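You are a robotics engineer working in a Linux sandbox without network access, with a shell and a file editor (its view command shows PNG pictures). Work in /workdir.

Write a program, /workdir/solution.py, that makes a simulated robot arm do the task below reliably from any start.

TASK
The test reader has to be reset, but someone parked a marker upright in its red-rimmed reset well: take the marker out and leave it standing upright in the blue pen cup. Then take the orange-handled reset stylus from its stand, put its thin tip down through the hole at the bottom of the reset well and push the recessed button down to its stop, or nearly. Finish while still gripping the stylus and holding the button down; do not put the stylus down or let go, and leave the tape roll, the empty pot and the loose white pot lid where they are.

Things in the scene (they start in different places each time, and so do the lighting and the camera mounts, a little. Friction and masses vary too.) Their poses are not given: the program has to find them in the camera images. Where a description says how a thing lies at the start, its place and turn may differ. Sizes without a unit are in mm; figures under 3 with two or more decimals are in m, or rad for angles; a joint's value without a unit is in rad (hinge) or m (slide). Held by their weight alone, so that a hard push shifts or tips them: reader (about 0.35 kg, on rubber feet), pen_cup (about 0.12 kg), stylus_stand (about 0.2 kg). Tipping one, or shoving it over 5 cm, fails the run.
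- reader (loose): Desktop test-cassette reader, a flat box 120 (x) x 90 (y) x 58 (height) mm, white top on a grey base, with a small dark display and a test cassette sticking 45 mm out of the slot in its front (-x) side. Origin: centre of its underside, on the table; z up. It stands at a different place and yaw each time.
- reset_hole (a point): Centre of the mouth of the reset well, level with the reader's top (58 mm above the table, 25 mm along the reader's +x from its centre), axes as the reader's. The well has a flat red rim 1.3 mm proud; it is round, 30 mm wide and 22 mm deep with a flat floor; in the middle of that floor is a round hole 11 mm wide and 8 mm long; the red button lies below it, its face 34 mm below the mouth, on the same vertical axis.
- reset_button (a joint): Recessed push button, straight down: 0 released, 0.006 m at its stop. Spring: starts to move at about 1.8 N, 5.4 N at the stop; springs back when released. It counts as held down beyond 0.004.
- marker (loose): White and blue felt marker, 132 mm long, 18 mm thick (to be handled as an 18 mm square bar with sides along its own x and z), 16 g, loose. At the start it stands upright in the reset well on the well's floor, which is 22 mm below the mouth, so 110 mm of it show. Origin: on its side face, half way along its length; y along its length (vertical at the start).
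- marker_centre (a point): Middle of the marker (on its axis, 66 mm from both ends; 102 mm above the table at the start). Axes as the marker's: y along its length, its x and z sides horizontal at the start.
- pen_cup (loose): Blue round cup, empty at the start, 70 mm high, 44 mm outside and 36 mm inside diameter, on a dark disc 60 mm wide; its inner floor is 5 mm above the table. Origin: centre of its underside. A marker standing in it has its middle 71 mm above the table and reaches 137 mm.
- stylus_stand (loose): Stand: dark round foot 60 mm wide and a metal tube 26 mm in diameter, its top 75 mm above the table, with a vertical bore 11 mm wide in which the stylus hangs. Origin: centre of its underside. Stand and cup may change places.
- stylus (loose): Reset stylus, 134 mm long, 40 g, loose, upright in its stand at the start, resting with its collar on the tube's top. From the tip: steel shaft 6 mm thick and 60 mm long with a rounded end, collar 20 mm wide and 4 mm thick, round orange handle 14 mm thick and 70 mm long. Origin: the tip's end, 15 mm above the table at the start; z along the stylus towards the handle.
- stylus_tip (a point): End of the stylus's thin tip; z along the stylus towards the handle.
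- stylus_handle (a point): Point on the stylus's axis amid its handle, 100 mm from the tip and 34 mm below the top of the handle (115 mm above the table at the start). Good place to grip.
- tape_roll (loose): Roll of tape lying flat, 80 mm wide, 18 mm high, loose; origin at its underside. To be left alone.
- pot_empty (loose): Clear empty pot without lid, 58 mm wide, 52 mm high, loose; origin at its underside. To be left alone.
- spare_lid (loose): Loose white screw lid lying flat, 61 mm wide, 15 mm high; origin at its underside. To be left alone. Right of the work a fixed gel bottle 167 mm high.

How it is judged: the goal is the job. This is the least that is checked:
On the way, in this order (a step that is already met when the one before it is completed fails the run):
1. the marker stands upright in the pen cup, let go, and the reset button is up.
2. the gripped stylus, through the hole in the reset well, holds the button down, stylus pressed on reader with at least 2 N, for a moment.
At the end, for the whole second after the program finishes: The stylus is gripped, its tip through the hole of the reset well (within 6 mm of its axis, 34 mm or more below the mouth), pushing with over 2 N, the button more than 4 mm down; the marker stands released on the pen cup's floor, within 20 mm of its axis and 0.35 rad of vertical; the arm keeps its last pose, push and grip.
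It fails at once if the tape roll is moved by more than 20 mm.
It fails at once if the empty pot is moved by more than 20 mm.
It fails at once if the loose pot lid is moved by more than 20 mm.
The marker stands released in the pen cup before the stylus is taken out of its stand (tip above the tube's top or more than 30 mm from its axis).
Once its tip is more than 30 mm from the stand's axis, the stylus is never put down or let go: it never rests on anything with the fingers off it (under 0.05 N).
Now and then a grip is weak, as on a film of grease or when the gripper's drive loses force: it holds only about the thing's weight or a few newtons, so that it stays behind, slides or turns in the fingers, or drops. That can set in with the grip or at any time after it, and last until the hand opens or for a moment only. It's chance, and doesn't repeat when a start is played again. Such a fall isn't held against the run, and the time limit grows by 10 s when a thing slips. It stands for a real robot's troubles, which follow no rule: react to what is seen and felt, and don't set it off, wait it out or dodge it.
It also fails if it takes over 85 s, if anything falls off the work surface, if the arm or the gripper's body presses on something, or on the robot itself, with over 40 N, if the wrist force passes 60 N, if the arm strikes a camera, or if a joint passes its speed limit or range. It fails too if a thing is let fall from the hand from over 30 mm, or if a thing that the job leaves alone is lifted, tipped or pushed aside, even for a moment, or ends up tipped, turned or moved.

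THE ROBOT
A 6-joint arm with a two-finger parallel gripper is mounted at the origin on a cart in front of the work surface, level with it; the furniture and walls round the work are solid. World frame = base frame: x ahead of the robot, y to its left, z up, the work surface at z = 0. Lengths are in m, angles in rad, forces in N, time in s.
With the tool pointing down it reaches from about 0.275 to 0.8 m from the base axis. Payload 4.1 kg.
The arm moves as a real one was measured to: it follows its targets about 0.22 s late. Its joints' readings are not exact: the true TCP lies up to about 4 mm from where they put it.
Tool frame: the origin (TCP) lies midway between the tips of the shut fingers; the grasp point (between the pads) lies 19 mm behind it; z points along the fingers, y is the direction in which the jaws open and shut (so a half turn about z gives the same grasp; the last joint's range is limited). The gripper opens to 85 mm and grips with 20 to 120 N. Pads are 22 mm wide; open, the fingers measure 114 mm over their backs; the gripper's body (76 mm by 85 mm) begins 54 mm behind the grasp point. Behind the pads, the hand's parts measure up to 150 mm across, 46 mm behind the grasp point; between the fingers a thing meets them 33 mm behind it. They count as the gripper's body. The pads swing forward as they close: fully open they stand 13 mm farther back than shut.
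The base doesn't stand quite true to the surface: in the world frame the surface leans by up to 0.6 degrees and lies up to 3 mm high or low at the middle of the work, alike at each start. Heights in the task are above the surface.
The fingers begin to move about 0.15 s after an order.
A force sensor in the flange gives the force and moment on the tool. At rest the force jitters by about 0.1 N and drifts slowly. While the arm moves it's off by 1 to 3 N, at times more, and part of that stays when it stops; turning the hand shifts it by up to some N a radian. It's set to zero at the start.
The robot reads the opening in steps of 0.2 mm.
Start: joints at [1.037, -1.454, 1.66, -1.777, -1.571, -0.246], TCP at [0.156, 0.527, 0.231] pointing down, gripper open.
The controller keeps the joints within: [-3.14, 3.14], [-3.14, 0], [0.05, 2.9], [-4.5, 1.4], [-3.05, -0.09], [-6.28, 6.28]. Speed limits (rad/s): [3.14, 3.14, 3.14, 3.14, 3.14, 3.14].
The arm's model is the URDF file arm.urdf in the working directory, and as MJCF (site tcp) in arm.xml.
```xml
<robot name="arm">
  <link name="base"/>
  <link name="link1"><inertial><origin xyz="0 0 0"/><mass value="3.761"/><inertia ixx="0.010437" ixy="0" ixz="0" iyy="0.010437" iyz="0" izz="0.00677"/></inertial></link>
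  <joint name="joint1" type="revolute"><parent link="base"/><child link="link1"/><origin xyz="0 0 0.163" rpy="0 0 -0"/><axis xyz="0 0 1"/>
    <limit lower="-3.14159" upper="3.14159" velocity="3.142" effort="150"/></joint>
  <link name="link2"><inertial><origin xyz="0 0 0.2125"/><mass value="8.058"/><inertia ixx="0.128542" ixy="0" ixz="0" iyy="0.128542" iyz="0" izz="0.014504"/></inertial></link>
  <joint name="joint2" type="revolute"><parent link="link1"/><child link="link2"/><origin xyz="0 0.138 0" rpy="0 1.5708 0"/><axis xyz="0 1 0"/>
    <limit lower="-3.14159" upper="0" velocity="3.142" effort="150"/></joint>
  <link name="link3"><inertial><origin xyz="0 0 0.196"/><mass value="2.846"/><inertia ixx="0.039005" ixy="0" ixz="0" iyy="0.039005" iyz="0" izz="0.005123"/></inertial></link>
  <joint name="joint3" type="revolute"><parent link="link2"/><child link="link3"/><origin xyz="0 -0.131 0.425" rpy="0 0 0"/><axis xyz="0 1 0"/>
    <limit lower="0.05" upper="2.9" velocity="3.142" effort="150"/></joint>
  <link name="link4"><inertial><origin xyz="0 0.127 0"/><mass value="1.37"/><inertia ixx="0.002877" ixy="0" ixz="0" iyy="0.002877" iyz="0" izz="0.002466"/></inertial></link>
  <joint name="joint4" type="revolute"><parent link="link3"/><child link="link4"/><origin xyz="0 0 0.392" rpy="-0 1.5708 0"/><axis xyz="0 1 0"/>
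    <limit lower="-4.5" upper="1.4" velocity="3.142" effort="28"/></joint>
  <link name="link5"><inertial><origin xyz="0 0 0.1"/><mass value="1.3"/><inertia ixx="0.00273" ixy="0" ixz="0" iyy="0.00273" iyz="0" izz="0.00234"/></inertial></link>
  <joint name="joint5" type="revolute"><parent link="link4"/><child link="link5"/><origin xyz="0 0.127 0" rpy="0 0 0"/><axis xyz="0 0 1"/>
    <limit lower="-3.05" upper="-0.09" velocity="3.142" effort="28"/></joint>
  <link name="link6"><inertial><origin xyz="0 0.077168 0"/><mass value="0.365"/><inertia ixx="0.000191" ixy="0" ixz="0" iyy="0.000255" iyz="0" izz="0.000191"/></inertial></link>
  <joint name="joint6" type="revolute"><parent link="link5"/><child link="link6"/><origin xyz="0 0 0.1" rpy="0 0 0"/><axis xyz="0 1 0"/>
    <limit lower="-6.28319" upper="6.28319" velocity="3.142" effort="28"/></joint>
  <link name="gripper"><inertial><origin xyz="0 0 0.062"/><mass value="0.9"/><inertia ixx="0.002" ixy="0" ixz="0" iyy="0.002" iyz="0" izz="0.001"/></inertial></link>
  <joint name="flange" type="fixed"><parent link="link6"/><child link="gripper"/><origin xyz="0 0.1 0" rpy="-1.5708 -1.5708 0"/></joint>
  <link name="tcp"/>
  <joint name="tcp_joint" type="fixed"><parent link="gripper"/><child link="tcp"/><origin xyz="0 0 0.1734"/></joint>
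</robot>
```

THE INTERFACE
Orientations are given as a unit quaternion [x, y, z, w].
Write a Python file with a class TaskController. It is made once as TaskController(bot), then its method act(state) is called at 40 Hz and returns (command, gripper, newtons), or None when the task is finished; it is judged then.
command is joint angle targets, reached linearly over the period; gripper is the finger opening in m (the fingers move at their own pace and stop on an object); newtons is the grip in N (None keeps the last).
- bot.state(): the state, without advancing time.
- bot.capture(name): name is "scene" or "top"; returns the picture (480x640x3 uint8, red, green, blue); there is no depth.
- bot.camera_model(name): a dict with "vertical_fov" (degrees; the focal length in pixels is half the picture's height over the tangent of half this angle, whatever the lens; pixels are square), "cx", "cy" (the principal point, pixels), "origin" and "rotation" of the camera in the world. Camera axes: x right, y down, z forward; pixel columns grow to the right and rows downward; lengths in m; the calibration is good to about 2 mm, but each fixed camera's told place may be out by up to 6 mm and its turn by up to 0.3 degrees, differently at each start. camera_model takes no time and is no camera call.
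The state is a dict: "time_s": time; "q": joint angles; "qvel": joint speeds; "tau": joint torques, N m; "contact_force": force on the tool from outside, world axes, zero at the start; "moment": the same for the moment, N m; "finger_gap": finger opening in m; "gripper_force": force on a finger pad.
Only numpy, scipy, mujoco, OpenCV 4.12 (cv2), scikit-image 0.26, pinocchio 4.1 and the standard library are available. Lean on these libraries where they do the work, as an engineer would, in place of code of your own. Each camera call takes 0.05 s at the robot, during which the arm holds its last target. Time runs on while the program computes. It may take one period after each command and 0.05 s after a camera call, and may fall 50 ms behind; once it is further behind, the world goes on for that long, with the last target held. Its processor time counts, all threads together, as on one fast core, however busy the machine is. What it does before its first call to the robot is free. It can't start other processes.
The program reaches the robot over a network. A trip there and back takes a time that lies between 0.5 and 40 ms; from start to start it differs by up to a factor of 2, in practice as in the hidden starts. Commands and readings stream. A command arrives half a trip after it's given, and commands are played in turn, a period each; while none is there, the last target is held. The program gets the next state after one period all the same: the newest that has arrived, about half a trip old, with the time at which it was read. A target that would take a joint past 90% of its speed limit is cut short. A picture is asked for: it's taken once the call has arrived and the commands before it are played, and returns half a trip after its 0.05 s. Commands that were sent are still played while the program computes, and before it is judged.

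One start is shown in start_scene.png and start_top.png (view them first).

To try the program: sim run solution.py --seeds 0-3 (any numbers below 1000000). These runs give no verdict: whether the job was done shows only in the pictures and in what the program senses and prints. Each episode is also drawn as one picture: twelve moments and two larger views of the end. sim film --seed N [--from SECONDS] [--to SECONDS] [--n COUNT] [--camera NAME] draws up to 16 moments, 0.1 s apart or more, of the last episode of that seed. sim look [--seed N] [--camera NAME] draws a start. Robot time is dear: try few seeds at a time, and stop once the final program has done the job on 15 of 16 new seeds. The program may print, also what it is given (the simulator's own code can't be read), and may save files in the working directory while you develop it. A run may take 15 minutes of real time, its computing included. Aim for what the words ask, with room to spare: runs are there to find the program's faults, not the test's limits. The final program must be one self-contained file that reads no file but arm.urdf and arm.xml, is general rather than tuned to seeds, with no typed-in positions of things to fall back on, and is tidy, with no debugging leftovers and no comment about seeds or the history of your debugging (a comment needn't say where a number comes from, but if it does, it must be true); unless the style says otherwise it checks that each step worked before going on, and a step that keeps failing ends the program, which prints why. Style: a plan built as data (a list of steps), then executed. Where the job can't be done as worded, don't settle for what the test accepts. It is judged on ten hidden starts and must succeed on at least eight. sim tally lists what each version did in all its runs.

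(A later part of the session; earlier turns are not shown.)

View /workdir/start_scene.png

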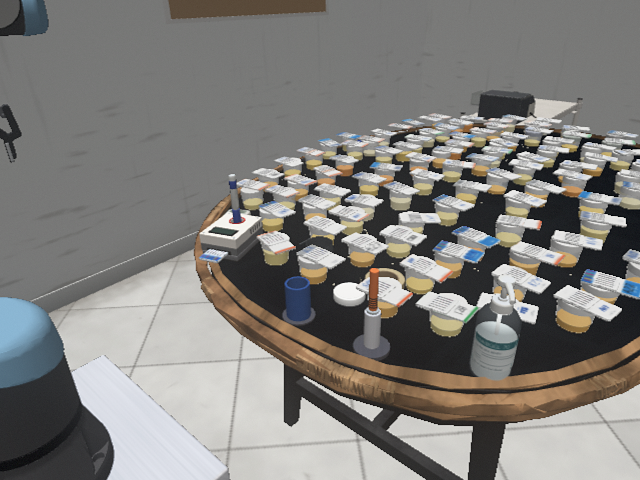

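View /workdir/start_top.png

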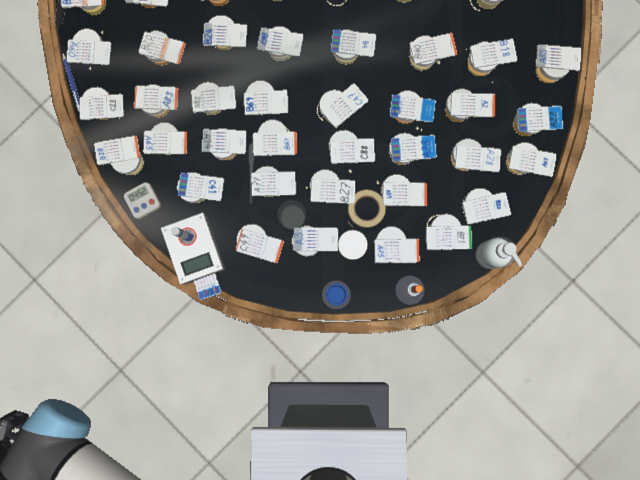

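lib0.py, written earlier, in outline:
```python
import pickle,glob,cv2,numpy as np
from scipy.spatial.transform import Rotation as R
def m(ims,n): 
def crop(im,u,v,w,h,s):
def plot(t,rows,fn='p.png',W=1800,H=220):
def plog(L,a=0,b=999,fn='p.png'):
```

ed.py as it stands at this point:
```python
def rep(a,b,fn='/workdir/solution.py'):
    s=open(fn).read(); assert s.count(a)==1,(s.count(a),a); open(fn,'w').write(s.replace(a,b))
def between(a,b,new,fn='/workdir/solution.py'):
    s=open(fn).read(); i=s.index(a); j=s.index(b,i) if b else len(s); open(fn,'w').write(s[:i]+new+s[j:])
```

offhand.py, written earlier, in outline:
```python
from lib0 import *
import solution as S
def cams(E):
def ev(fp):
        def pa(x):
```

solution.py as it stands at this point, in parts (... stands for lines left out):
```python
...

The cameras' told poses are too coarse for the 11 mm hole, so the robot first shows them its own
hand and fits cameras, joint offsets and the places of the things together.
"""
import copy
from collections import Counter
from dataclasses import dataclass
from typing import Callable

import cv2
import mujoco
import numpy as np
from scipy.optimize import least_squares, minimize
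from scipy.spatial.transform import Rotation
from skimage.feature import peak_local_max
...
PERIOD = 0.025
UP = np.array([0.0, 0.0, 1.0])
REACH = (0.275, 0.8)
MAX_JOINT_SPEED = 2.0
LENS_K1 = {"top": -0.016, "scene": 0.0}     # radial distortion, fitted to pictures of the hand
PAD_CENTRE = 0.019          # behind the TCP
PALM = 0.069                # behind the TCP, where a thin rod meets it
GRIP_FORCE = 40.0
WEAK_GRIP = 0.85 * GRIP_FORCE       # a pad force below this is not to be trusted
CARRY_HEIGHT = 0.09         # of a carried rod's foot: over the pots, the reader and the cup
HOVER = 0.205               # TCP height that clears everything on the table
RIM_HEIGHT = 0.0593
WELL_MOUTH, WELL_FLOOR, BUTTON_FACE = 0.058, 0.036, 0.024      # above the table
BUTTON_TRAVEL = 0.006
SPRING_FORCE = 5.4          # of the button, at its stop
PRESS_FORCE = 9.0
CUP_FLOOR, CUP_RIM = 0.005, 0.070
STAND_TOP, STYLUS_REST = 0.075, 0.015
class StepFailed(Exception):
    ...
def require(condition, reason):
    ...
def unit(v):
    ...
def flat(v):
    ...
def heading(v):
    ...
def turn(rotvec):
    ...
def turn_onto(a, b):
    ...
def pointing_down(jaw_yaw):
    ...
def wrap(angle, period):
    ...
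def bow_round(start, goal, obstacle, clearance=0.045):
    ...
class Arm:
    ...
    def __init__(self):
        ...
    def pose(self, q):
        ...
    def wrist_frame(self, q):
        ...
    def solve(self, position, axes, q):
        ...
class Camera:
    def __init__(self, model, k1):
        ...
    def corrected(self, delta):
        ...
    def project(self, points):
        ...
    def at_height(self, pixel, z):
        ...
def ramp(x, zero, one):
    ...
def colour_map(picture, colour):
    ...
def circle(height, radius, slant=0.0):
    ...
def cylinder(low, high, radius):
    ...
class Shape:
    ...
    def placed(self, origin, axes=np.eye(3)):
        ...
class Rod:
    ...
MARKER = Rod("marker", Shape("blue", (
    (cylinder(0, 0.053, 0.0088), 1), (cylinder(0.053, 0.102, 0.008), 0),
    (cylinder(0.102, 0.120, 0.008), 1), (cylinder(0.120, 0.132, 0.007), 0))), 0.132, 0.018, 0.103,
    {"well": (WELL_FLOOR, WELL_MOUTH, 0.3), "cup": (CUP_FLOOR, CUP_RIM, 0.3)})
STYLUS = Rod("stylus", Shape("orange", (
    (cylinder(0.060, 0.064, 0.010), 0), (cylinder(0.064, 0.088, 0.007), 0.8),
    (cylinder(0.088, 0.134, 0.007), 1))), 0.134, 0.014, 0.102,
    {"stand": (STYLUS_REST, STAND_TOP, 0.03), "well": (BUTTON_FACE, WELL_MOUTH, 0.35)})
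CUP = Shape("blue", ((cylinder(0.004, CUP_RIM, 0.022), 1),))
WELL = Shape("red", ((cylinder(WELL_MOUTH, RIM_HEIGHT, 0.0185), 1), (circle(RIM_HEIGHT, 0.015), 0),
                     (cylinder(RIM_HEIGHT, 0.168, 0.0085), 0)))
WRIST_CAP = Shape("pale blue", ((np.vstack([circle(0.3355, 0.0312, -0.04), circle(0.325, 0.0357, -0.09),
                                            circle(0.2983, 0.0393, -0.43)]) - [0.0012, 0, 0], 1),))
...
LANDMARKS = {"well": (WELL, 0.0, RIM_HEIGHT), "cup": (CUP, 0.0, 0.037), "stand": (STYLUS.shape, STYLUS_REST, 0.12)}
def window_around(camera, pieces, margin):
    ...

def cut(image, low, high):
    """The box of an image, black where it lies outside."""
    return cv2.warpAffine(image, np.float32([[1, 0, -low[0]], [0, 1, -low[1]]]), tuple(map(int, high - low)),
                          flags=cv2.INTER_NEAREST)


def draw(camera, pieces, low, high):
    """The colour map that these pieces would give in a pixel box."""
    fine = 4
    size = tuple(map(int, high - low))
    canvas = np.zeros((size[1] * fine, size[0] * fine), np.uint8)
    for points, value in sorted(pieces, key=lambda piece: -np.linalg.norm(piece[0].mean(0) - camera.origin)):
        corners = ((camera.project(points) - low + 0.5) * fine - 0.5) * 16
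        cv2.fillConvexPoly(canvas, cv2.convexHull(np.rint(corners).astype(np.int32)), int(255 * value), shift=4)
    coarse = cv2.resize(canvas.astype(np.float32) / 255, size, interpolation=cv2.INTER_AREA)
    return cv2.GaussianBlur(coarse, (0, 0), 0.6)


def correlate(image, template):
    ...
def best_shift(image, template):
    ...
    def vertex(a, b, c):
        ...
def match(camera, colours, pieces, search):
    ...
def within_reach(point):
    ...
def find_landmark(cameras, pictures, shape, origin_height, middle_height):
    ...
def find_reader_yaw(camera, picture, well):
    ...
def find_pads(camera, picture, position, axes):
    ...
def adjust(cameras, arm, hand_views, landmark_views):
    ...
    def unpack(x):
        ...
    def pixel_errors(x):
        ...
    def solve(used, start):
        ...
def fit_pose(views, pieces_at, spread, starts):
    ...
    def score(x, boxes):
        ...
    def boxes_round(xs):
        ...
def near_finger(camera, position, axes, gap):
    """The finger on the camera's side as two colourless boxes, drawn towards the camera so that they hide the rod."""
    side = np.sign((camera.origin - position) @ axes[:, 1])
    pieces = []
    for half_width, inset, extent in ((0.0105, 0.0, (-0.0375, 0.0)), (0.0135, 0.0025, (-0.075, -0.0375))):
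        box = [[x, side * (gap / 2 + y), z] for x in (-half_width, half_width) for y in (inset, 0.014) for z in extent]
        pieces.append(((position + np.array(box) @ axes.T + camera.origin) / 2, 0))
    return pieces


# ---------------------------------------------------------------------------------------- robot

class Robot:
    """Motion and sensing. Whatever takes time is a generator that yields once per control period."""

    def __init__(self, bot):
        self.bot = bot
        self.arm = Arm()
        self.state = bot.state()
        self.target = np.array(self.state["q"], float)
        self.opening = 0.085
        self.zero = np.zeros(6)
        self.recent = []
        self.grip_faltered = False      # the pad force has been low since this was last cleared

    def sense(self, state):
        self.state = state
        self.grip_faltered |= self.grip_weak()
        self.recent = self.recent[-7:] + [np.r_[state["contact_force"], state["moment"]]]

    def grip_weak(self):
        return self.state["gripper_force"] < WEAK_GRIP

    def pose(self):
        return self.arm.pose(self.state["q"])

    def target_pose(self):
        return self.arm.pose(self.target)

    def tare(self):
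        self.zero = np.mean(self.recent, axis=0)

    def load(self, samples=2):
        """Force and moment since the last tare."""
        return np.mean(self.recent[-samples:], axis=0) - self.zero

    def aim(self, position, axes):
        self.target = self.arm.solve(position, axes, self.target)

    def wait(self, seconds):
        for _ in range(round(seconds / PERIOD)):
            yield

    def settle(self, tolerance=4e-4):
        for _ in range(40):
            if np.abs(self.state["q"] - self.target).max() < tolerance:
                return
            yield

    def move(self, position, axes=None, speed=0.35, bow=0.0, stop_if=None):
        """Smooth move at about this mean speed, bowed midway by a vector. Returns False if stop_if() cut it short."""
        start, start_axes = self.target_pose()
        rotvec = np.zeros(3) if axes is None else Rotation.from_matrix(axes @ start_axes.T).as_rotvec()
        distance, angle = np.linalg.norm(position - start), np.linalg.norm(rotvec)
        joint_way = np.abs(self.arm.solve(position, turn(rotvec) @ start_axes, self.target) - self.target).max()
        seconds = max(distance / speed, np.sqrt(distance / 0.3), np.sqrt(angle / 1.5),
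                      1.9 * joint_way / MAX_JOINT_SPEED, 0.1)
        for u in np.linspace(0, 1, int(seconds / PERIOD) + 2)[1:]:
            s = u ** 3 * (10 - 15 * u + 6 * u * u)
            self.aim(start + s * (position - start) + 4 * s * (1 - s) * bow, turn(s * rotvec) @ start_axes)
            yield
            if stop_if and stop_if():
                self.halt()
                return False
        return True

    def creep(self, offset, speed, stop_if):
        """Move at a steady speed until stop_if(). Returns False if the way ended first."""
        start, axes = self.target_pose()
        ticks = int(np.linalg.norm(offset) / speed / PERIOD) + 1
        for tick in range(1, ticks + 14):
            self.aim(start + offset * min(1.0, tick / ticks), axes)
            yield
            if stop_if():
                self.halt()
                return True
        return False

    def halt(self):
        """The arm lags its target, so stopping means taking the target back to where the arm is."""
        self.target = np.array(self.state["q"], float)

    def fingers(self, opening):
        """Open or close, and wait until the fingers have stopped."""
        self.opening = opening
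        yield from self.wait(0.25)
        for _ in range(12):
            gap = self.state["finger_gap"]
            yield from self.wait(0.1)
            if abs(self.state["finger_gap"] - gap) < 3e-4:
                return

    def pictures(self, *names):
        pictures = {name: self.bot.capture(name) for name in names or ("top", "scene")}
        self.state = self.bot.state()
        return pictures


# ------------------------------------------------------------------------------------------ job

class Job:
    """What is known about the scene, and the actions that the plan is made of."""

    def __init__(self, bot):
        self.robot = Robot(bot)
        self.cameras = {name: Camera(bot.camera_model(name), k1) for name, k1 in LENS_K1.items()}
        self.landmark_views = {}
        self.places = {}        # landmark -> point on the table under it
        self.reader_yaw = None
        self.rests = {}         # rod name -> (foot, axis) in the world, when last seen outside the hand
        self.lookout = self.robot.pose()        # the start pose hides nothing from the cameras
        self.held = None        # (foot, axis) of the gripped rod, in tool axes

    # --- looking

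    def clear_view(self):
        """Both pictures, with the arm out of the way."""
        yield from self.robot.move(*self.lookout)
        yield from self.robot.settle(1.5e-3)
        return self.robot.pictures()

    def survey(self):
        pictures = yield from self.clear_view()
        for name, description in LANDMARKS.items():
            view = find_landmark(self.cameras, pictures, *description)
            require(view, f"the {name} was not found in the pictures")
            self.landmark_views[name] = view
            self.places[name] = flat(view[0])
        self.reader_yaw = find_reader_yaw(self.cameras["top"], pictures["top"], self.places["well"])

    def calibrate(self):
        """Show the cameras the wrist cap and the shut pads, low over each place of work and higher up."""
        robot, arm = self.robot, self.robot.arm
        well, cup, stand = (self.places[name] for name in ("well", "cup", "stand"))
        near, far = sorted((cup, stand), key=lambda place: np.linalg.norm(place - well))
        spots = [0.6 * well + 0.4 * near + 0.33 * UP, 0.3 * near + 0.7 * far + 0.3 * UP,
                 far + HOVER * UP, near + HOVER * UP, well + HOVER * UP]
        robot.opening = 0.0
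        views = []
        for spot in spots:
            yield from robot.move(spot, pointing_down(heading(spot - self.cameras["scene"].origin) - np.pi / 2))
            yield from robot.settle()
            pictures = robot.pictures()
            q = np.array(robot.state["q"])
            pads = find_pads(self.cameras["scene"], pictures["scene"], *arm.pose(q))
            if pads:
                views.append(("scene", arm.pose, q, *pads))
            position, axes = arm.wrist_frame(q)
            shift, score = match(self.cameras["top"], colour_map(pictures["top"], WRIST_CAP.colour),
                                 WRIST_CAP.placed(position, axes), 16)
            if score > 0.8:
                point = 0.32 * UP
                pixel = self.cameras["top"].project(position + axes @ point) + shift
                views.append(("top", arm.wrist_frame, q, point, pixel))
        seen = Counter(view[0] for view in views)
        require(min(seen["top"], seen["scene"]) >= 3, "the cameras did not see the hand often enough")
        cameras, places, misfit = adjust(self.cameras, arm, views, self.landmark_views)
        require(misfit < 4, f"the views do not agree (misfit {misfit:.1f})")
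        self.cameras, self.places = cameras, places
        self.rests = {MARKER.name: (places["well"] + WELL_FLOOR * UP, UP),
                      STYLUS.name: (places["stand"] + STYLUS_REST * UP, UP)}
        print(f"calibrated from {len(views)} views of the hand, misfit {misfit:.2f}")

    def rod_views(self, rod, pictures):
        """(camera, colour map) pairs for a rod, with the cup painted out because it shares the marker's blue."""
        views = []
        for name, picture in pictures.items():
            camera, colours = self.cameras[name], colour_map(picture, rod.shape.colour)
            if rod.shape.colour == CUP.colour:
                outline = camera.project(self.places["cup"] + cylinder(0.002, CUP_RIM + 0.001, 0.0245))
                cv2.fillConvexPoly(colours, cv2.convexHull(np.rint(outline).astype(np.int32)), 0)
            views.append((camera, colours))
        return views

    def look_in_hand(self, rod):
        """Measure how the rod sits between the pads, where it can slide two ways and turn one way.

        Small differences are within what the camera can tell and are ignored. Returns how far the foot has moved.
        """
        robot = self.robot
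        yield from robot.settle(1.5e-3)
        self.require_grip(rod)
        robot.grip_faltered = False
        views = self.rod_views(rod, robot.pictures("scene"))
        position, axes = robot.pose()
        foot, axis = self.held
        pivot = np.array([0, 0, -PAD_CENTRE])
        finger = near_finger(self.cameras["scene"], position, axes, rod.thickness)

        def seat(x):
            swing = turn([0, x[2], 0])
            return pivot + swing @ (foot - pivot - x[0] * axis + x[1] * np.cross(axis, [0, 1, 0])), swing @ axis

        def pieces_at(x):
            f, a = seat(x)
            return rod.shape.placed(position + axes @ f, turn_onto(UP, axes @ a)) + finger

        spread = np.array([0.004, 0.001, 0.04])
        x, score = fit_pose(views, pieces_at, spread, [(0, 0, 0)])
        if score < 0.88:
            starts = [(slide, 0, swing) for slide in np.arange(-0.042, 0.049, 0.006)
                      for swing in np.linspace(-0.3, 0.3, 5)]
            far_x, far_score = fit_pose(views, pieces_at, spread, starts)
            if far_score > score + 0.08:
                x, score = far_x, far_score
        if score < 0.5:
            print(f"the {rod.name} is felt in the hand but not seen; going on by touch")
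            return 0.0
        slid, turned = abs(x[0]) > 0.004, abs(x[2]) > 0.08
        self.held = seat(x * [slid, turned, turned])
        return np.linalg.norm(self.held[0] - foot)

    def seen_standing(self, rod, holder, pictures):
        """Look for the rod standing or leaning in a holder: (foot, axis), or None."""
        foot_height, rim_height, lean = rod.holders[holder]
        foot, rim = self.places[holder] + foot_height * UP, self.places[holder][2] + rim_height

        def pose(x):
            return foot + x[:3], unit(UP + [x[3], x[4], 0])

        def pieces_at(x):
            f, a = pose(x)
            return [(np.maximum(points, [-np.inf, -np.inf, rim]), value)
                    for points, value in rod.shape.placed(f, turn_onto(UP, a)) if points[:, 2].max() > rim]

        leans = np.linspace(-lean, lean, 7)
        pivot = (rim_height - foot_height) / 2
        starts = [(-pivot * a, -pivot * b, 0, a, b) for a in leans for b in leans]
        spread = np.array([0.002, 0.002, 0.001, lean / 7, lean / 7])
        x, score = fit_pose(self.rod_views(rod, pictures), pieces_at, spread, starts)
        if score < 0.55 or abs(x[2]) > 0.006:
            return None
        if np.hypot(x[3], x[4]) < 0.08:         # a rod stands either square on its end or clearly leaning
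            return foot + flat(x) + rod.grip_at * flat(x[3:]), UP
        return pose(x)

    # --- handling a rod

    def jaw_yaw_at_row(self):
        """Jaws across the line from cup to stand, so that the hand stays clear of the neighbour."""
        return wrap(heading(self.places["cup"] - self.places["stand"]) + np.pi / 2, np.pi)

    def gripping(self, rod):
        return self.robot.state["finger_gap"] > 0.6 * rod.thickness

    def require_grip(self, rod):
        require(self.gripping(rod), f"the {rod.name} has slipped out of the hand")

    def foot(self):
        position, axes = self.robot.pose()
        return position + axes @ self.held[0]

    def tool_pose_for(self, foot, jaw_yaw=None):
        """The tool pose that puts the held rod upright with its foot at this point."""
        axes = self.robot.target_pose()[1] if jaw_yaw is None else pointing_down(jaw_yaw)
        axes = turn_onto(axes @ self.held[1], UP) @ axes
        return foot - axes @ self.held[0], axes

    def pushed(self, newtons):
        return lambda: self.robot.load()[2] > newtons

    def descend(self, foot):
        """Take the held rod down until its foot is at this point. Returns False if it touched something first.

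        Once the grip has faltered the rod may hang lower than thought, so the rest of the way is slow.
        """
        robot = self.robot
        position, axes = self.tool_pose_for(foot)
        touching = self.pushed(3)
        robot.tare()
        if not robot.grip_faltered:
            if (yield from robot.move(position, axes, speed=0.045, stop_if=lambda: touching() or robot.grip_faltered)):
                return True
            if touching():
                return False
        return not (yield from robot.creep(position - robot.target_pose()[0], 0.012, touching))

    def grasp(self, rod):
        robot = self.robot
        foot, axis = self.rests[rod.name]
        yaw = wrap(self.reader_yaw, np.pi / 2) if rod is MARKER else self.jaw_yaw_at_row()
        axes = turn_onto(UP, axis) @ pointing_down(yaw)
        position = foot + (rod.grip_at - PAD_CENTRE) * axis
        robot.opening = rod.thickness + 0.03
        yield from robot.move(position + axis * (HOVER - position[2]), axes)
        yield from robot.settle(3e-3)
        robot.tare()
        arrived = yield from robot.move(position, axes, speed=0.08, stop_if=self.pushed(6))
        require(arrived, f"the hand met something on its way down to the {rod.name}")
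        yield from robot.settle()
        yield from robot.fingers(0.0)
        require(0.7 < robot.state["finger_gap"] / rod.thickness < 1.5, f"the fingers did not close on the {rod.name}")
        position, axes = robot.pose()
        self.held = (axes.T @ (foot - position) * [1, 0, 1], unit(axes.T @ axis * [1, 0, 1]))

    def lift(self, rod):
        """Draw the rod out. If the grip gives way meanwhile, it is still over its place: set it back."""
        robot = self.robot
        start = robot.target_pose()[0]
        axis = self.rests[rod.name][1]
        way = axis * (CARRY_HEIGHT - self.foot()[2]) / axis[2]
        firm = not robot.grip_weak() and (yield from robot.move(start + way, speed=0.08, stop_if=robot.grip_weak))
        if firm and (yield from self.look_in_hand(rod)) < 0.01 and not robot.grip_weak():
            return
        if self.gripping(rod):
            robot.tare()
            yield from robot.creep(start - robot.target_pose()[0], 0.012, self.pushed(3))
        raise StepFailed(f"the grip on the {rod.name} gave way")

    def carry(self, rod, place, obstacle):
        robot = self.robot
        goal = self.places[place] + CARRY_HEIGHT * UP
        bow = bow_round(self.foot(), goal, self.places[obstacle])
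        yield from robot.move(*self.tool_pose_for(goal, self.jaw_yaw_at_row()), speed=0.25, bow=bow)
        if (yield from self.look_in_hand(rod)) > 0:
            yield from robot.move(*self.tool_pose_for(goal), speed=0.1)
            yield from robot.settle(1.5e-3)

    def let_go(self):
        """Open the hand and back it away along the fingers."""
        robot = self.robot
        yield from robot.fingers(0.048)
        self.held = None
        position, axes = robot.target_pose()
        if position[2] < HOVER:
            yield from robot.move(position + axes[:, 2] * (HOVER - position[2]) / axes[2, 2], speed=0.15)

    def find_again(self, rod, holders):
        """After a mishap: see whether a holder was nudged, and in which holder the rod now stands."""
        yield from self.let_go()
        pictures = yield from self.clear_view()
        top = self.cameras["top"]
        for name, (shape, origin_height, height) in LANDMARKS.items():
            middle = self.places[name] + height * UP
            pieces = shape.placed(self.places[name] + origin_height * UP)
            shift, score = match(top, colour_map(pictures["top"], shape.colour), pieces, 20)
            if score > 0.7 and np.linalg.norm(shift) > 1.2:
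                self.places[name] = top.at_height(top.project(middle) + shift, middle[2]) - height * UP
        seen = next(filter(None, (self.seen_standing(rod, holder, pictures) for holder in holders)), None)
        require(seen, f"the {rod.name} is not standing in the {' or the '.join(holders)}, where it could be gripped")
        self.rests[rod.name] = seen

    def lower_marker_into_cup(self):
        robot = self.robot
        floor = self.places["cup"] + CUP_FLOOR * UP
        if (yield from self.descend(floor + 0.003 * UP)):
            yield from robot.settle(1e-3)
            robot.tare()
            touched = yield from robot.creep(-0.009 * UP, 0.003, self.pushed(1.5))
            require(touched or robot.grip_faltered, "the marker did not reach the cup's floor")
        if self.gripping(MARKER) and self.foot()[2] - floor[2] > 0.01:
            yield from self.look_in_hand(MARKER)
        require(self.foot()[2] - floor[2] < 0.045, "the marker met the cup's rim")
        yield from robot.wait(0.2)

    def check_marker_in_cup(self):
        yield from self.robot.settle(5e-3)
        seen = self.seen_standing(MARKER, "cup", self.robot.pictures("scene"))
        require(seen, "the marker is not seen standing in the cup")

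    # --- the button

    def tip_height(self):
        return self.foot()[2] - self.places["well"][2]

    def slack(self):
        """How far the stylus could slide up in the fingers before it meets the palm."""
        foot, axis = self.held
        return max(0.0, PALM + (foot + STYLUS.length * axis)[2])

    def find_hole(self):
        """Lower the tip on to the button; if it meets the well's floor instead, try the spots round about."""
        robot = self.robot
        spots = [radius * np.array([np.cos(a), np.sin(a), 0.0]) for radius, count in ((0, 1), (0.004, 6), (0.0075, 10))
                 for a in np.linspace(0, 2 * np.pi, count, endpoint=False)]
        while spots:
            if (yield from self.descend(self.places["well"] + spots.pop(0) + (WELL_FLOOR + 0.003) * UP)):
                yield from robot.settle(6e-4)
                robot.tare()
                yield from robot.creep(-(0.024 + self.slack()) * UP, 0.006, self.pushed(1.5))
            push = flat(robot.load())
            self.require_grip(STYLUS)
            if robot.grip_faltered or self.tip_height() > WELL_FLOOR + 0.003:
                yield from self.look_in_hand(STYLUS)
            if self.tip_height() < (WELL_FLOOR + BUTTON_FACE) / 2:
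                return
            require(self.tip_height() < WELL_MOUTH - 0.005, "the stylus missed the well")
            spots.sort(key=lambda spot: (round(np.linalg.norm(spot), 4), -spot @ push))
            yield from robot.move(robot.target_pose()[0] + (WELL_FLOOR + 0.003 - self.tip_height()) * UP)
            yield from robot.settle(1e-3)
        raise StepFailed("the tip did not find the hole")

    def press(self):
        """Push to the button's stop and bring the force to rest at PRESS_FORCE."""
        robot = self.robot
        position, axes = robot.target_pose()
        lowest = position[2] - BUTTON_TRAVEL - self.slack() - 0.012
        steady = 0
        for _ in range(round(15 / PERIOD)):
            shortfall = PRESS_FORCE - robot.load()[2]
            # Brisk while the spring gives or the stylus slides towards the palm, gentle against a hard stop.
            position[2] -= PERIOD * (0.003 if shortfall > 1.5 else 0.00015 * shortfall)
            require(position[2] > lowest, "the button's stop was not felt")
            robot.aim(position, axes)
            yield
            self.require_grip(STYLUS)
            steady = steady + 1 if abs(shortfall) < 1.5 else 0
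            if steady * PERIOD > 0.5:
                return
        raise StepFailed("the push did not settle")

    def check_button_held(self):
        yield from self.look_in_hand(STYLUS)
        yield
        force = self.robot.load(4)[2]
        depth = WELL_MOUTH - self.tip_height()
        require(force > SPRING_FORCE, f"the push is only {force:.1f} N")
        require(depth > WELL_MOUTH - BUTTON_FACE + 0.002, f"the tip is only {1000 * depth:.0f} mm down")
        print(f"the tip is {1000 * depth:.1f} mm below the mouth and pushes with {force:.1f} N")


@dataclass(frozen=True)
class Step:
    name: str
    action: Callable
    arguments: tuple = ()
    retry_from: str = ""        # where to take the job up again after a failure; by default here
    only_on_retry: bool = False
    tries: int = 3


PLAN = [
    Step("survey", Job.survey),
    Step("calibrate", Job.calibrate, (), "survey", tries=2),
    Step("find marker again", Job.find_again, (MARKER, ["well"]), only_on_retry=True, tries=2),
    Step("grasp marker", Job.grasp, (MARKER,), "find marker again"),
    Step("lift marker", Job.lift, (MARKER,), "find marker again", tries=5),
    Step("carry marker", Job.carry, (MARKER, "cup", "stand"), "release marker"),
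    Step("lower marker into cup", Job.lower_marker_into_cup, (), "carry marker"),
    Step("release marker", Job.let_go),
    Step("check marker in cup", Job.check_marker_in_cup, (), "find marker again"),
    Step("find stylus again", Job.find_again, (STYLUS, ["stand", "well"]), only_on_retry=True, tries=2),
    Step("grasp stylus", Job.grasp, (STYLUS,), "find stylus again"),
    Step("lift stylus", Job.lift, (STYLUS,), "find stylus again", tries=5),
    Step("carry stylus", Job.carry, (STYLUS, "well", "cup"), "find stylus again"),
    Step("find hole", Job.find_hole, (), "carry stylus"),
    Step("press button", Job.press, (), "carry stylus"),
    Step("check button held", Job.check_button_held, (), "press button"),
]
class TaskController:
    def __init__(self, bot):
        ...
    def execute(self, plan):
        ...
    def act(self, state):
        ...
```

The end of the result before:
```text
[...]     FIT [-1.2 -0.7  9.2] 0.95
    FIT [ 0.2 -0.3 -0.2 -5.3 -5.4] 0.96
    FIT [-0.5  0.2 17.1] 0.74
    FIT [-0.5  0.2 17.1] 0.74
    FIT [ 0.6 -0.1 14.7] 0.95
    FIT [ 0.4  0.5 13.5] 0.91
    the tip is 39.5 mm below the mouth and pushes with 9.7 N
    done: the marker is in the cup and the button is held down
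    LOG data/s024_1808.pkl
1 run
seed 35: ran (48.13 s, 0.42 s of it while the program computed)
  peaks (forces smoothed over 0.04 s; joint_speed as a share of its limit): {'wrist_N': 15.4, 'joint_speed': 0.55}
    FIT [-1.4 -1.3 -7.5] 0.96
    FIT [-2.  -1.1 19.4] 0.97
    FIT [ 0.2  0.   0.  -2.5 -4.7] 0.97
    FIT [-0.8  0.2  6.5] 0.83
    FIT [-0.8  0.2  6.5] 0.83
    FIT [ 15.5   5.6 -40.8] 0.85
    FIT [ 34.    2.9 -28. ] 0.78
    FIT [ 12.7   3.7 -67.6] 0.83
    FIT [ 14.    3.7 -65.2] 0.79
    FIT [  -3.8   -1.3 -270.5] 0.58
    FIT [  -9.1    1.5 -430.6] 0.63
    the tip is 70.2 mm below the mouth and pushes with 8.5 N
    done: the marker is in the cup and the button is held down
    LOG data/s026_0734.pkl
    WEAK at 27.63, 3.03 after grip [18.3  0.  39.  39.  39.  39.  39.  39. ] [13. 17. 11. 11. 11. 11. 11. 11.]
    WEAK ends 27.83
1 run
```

```bash
cd /workdir; python3 - <<'E'
from lib0 import *
E=pickle.load(open('data/s026_0734.pkl','rb')); plog(E['log'],25)
u=proj(E['cams']['scene'],E['places']['well']+[0,0,.11])
cv2.imwrite('z.png',m([crop(im,*u,70,110,6) for n,st,im in E['shots'][16:] if n=='scene'],4))
E
```

View /workdir/z.png

View /workdir/p.png

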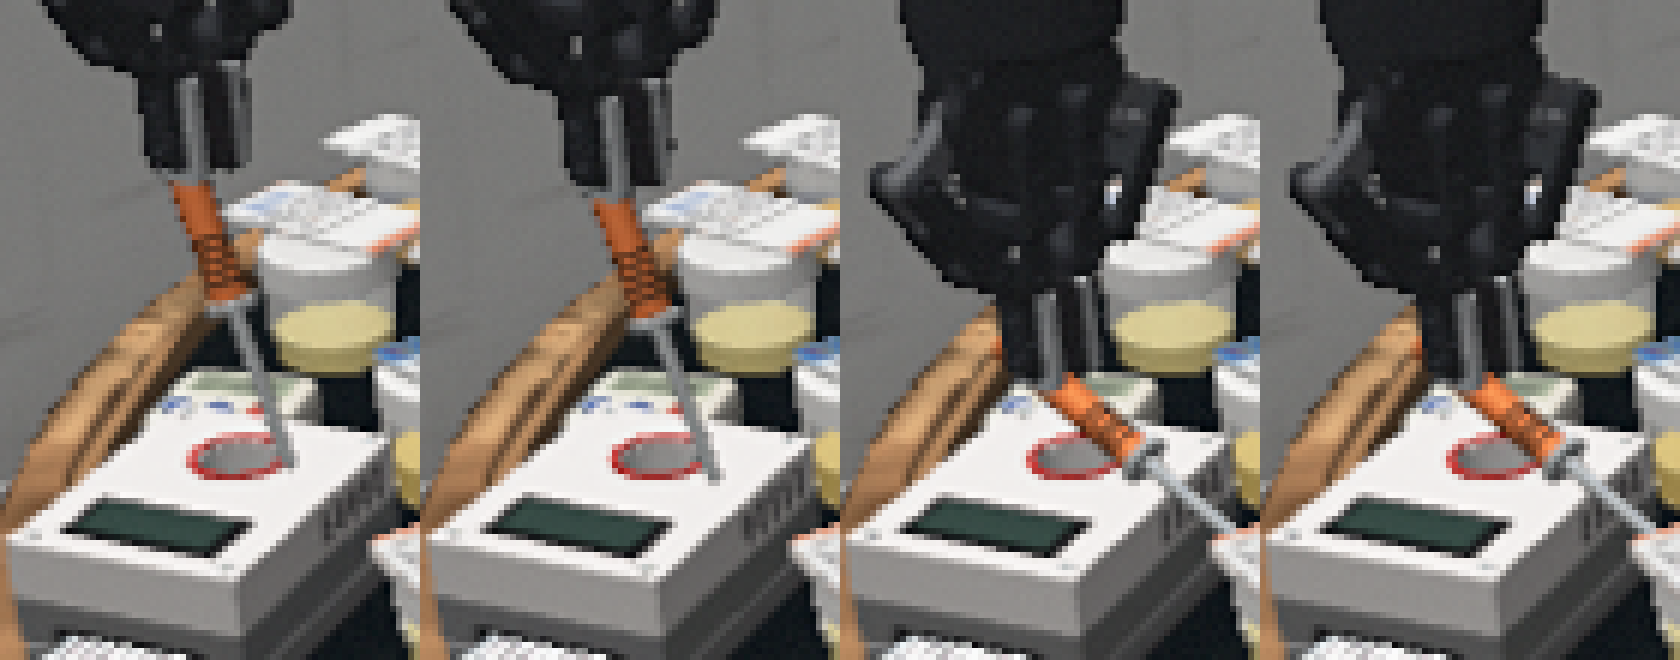

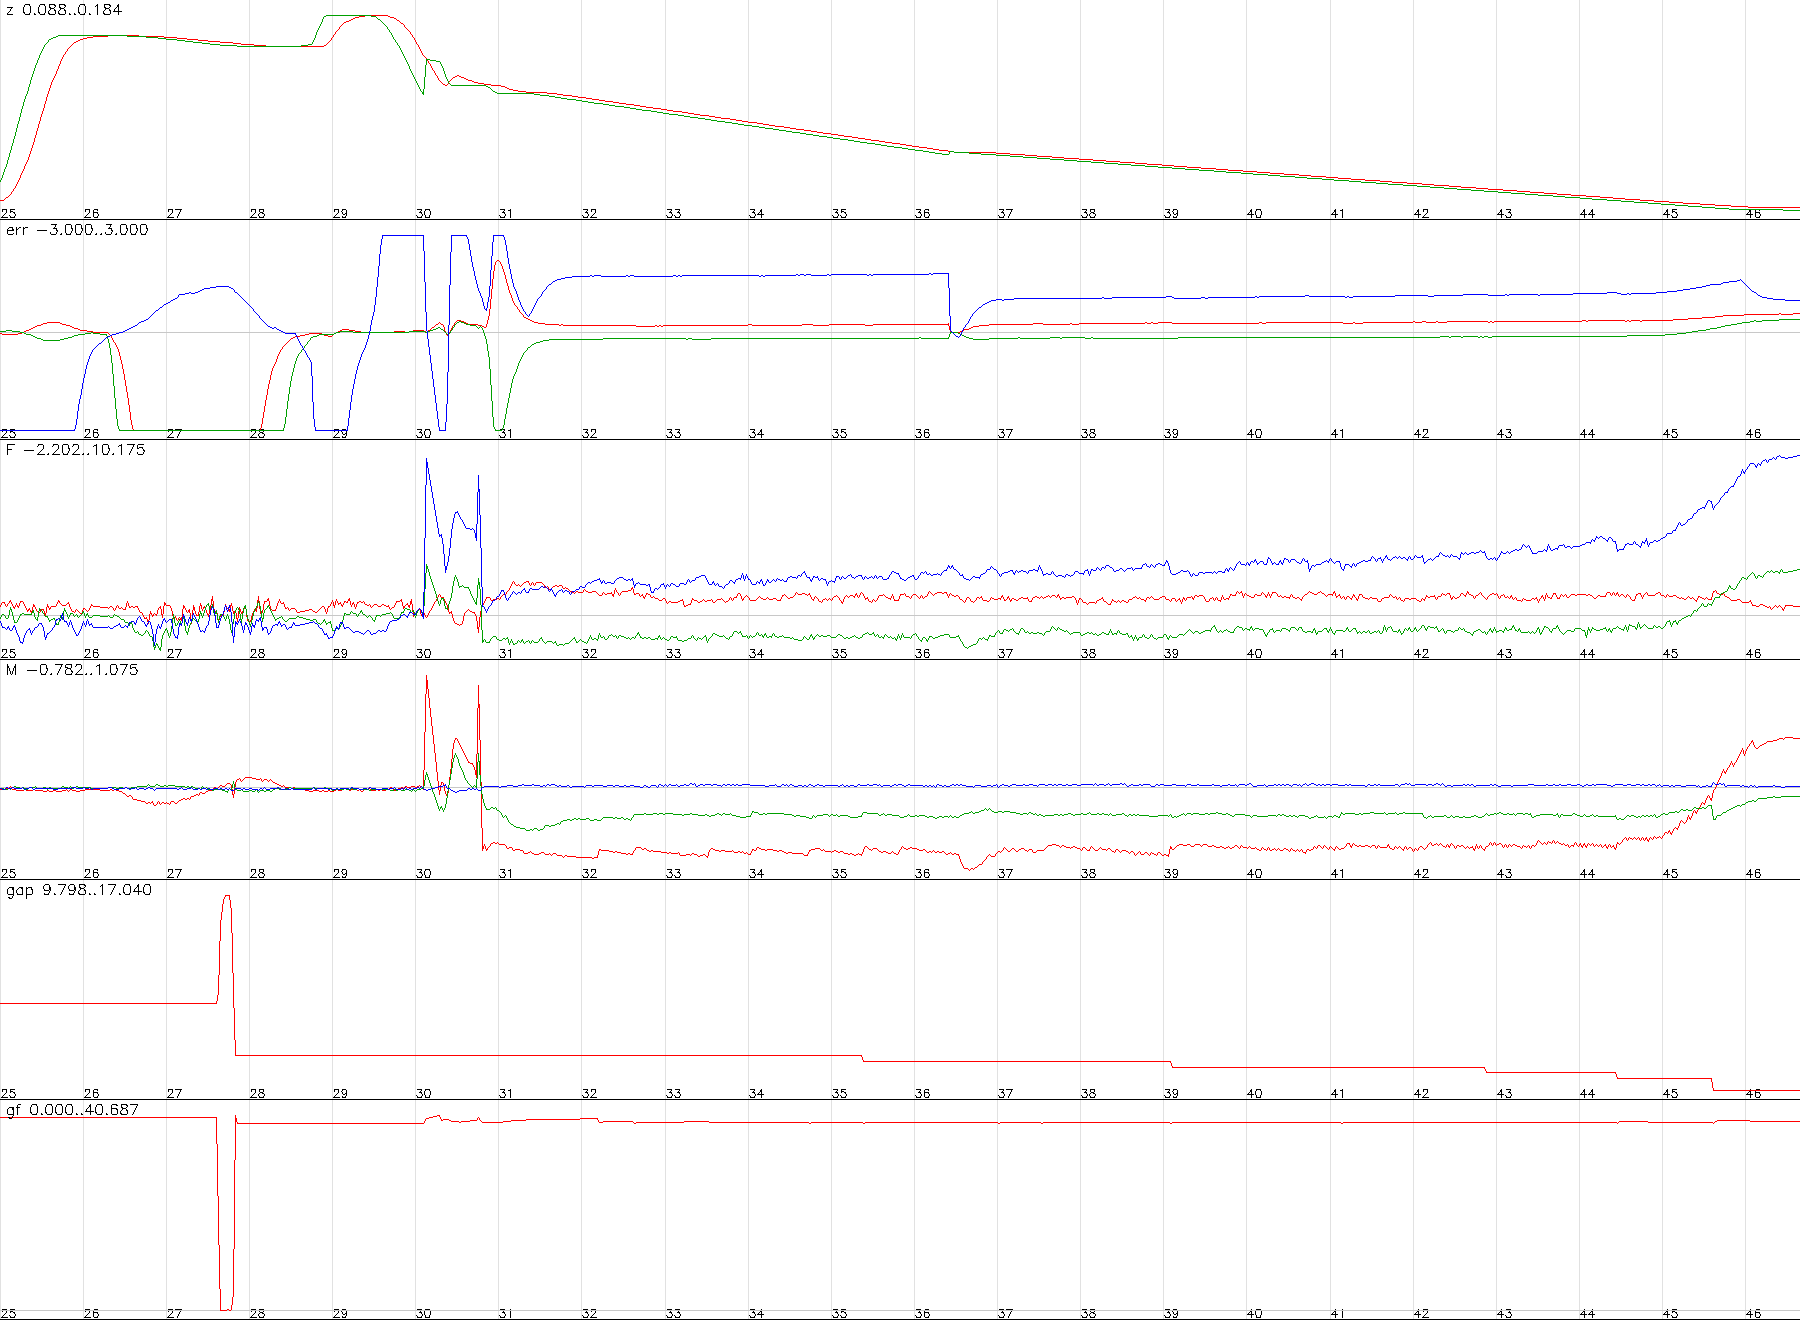

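```bash
cd /workdir; python3 - <<'E'
from ed import *
rep('''        self.reader_yaw = None
''','''        self.reader_yaw = None
        self.background = None  # the scene camera's first picture, with the rods painted over
''')
rep('''pictures["top"], self.places["well"])
''','''pictures["top"], self.places["well"])
        self.background = pictures["scene"].copy()
        for name in ("well", "stand"):
            paint(self.background, self.cameras["scene"], self.places[name] + cylinder(0.05, 0.18, 0.02), (0, 255, 0))
''')
rep('''                outline = camera.project(self.places["cup"] + cylinder(0.002, CUP_RIM + 0.001, 0.0245))
                cv2.fillConvexPoly(colours, cv2.convexHull(np.rint(outline).astype(np.int32)), 0)
''','''                paint(colours, camera, self.places["cup"] + cylinder(0.002, CUP_RIM + 0.001, 0.0245), 0)
''')
rep('''def draw(camera''','''def paint(image, camera, points, value):
    """Fill the outline of a convex body in a whole image."""
    cv2.fillConvexPoly(image, cv2.convexHull(np.rint(camera.project(points)).astype(np.int32)), value)


def draw(camera''')
rep('''        views = self.rod_views(rod, robot.pictures("scene"))
''','''        pictures = robot.pictures("scene")
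        new = ramp(cv2.absdiff(pictures["scene"], self.background).max(2).astype(np.float32), 9, 20)
        views = [(camera, colours * new) for camera, colours in self.rod_views(rod, pictures)]
''')
between('        spread = np.array([0.004, 0.001, 0.04])','        if score < 0.5:','''        x, score = fit_pose(views, pieces_at, np.array([0.004, 0.001, 0.04]), [(0, 0, 0)])
        if score < 0.88 or abs(x[1]) > 0.003:
            starts = list(product(np.arange(-0.024, 0.049, 0.008), (-0.008, 0, 0.008), np.linspace(-0.45, 0.45, 7)))
            far_x, far_score = fit_pose(views, pieces_at, np.array([0.005, 0.004, 0.1]), starts)
            if far_score > score + 0.05:
                x, score = far_x, far_score
''')
rep("abs(x[2]) > 0.08\n        self.held","abs(x[1]) > 0.003 or abs(x[2]) > 0.08\n        self.held")
rep("from typing import","from itertools import product\nfrom typing import")
rep('''        if (yield from self.look_in_hand(rod)) > 0:
            yield from robot.move(*self.tool_pose_for(goal), speed=0.1)
            yield from robot.settle(1.5e-3)
''','''        for _ in range(3):
            if (yield from self.look_in_hand(rod)) < 0.001:
                return
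            yield from robot.move(*self.tool_pose_for(goal), speed=0.1)
        yield from robot.settle(1.5e-3)
''')
rep('''            if self.tip_height() < (WELL_FLOOR + BUTTON_FACE) / 2:
                return
            require(self.tip_height() < WELL_MOUTH - 0.005, "the stylus missed the well")
''','''            require(self.tip_off_axis() < 0.015 and 0.012 < self.tip_height() < WELL_MOUTH - 0.005,
                    "the tip is not in the well")
            if self.tip_height() < (WELL_FLOOR + BUTTON_FACE) / 2:
                return
''')
rep('''    def slack(self):''','''    def tip_off_axis(self):
        return np.linalg.norm(flat(self.foot() - self.places["well"]))

    def slack(self):''')
rep('''        require(depth > WELL_MOUTH - BUTTON_FACE + 0.002, f"the tip is only {1000 * depth:.0f} mm down")
''','''        require(abs(self.tip_height() - (BUTTON_FACE - BUTTON_TRAVEL)) < 0.0045 and self.tip_off_axis() < 0.012,
                f"the tip is not at the button's stop: {1000 * depth:.0f} mm down, "
                f"{1000 * self.tip_off_axis():.0f} mm off the well's axis")
''')
rep('''Job.check_button_held, (), "press button")''','''Job.check_button_held, (), "carry stylus")''')
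E
cat > offlook.py <<'E'
from lib0 import *
import solution as S, time
from offhand import cams
fp=S.fit_pose
def fit(*a):
    x,s=fp(*a); o.append(((x*1e3).round().astype(int).tolist(),round(float(s),2))); return x,s
S.fit_pose=fit
for f in sorted(glob.glob('data/s0*'))[2:]:
    E=pickle.load(open(f,'rb'))
    class B:
        def state(s): return cur[1]
        def camera_model(s,n): return E['cams'][n]
        def capture(s,n): return cur[2] if n=='scene' else E['shots'][0][2]
    cur=E['shots'][1]; J=S.Job(B()); list(J.survey()); J.cameras=cams(E); J.places=E['places']; J.robot.arm.offsets=E['offsets']; o=[]; t=time.time()
    for cur in E['shots'][12:-2]:
        g=cur[1]['finger_gap']
        if .009<g<.019 and cur[0]=='scene':
            rod=S.STYLUS if g<.015 else S.MARKER; J.robot.state=cur[1]; J.held=(np.array([0,0,rod.grip_at-.019]),-S.UP); list(J.look_in_hand(rod)); o.append('|')
    print(f[5:9],*o,round(time.time()-t,2))
E
python3 offlook.py
```

```text
s002 ([-1, -1, 35], 0.95) | ([-1, -1, 4], 0.98) | ([-1, -1, 22], 0.93) | ([0, -1, 11], 0.94) | ([0, -1, 21], 0.96) | 0.14
s003 ([0, 0, 35], 0.96) | ([-1, -1, 1], 0.95) | ([-1, -2, 5], 0.96) | ([-1, -2, 18], 0.95) | ([-1, -1, 17], 0.94) | 0.14
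s003 ([-2, -1, 3], 0.95) | ([-3, -1, 1], 0.95) | ([-1, -1, 22], 0.95) | ([-1, -1, 31], 0.91) | ([-1, -1, 13], 0.96) | 0.14
s005 ([-1, 0, 0], 0.97) | ([-2, -1, -1], 0.95) | ([0, 0, 13], 0.96) | ([0, 0, 10], 0.96) | ([0, 0, 11], 0.96) | 0.14
s006 ([-1, -1, 43], 0.95) | ([-1, -1, 22], 0.95) | ([-1, -1, 25], 0.97) | ([-1, -1, 21], 0.94) | ([-1, -1, 10], 0.97) | 0.14
s007 ([-1, -1, 38], 0.95) | ([-2, -1, 4], 0.96) | ([-1, -1, 27], 0.96) | ([-1, -1, 30], 0.91) | ([-1, -1, 3], 0.93) | 0.15
s008 ([0, 0, 52], 0.95) | ([-1, -1, 5], 0.94) | ([-1, -1, 17], 0.73) ([-1, -1, 20], 0.73) | ([0, 0, 23], 0.92) | ([0, 0, 25], 0.94) | 0.24
s009 ([0, 0, 10], 0.96) | ([-2, -2, 1], 0.96) | ([-1, -1, 18], 0.97) | ([-1, -1, 22], 0.95) | ([-1, -1, 3], 0.97) | 0.14
s010 ([-1, 0, 35], 0.96) | ([-2, -1, 16], 0.94) | ([-1, -1, 19], 0.94) | ([-1, -1, 16], 0.93) | ([0, -1, -3], 0.96) | 0.14
s010 ([-1, -1, 18], 0.97) | ([-1, -1, 14], 0.96) | ([0, 0, 12], 0.78) ([-1, 0, 16], 0.78) | ([0, -1, 12], 0.96) | ([0, 0, 14], 0.96) | 0.24
s012 ([-1, -1, 9], 0.95) | ([-2, -1, -4], 0.96) | ([-1, 0, 3], 0.8) ([-1, 1, -27], 0.81) | ([1, 0, 22], 0.94) | ([0, 0, 25], 0.95) | 0.23
s013 ([0, 0, 38], 0.95) | ([-2, 0, 2], 0.94) | ([-1, 0, 6], 0.96) | ([0, 0, 10], 0.93) | ([0, 0, 18], 0.95) | 0.12
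s014 ([-1, -1, 25], 0.94) | ([-2, -1, -3], 0.96) | ([0, -1, 21], 0.96) | ([0, -1, 25], 0.95) | ([-9, -1, -14], 0.94) | ([-10, -1, -15], 0.95) | 0.18
s015 ([0, -1, 16], 0.95) | ([-2, -1, 4], 0.94) | ([-18, 0, -20], 0.88) ([-16, 0, -16], 0.86) | ([-12, -1, 27], 0.87) ([-16, -1, 5], 0.91) | ([-16, -1, 10], 0.91) | 0.34
s016 ([0, -1, 9], 0.95) | 0.03
s017 ([0, -1, 31], 0.94) | 0.03
s018 ([-1, -1, 22], 0.94) | ([-3, -1, -2], 0.93) | ([-1, 0, 14], 0.95) | 0.07
s019 ([0, -1, 46], 0.96) | 0.02
s020 ([-1, -1, 24], 0.94) | ([-2, -2, 8], 0.95) | ([-1, -1, 26], 0.97) | ([0, 1, 11], 0.95) | ([0, -1, 13], 0.93) | ([0, -1, 14], 0.96) | 0.15
s021 ([-1, -1, 15], 0.94) | ([-2, -1, 3], 0.94) | ([0, -1, 28], 0.96) | ([-1, -1, 24], 0.96) | ([-1, -1, 23], 0.96) | 0.12
s022 ([0, -1, 45], 0.96) | ([0, 0, 19], 0.97) | ([0, -1, 24], 0.96) | ([-10, 0, 48], 0.97) | 0.1
s023 ([-1, -1, 34], 0.95) | ([-2, -1, 23], 0.97) | ([-1, 0, 27], 0.84) ([-1, 0, 25], 0.84) | ([0, 1, 27], 0.91) | ([0, 1, 26], 0.96) | 0.21
s024 ([-1, 0, 4], 0.93) | ([-1, 0, 3], 0.95) | ([0, 0, 17], 0.74) ([0, 0, 19], 0.74) | ([1, 0, 25], 0.95) | ([1, 1, 13], 0.94) | 0.22
s025 ([0, 0, 8], 0.98) | ([-3, -1, -5], 0.94) | ([0, -1, 18], 0.95) | ([0, -1, 11], 0.95) | ([0, -1, 12], 0.94) | 0.12
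s026 ([-1, -1, -6], 0.96) | ([-1, -1, 19], 0.97) | ([-1, 0, 9], 0.83) ([-1, 2, -43], 0.83) | ([15, 5, -39], 0.86) ([30, 13, -263], 0.91) | ([15, 5, -68], 0.86) ([26, 14, -294], 0.89) | ([13, 1, -273], 0.59) ([18, 20, -972], 0.89) | 0.54
```

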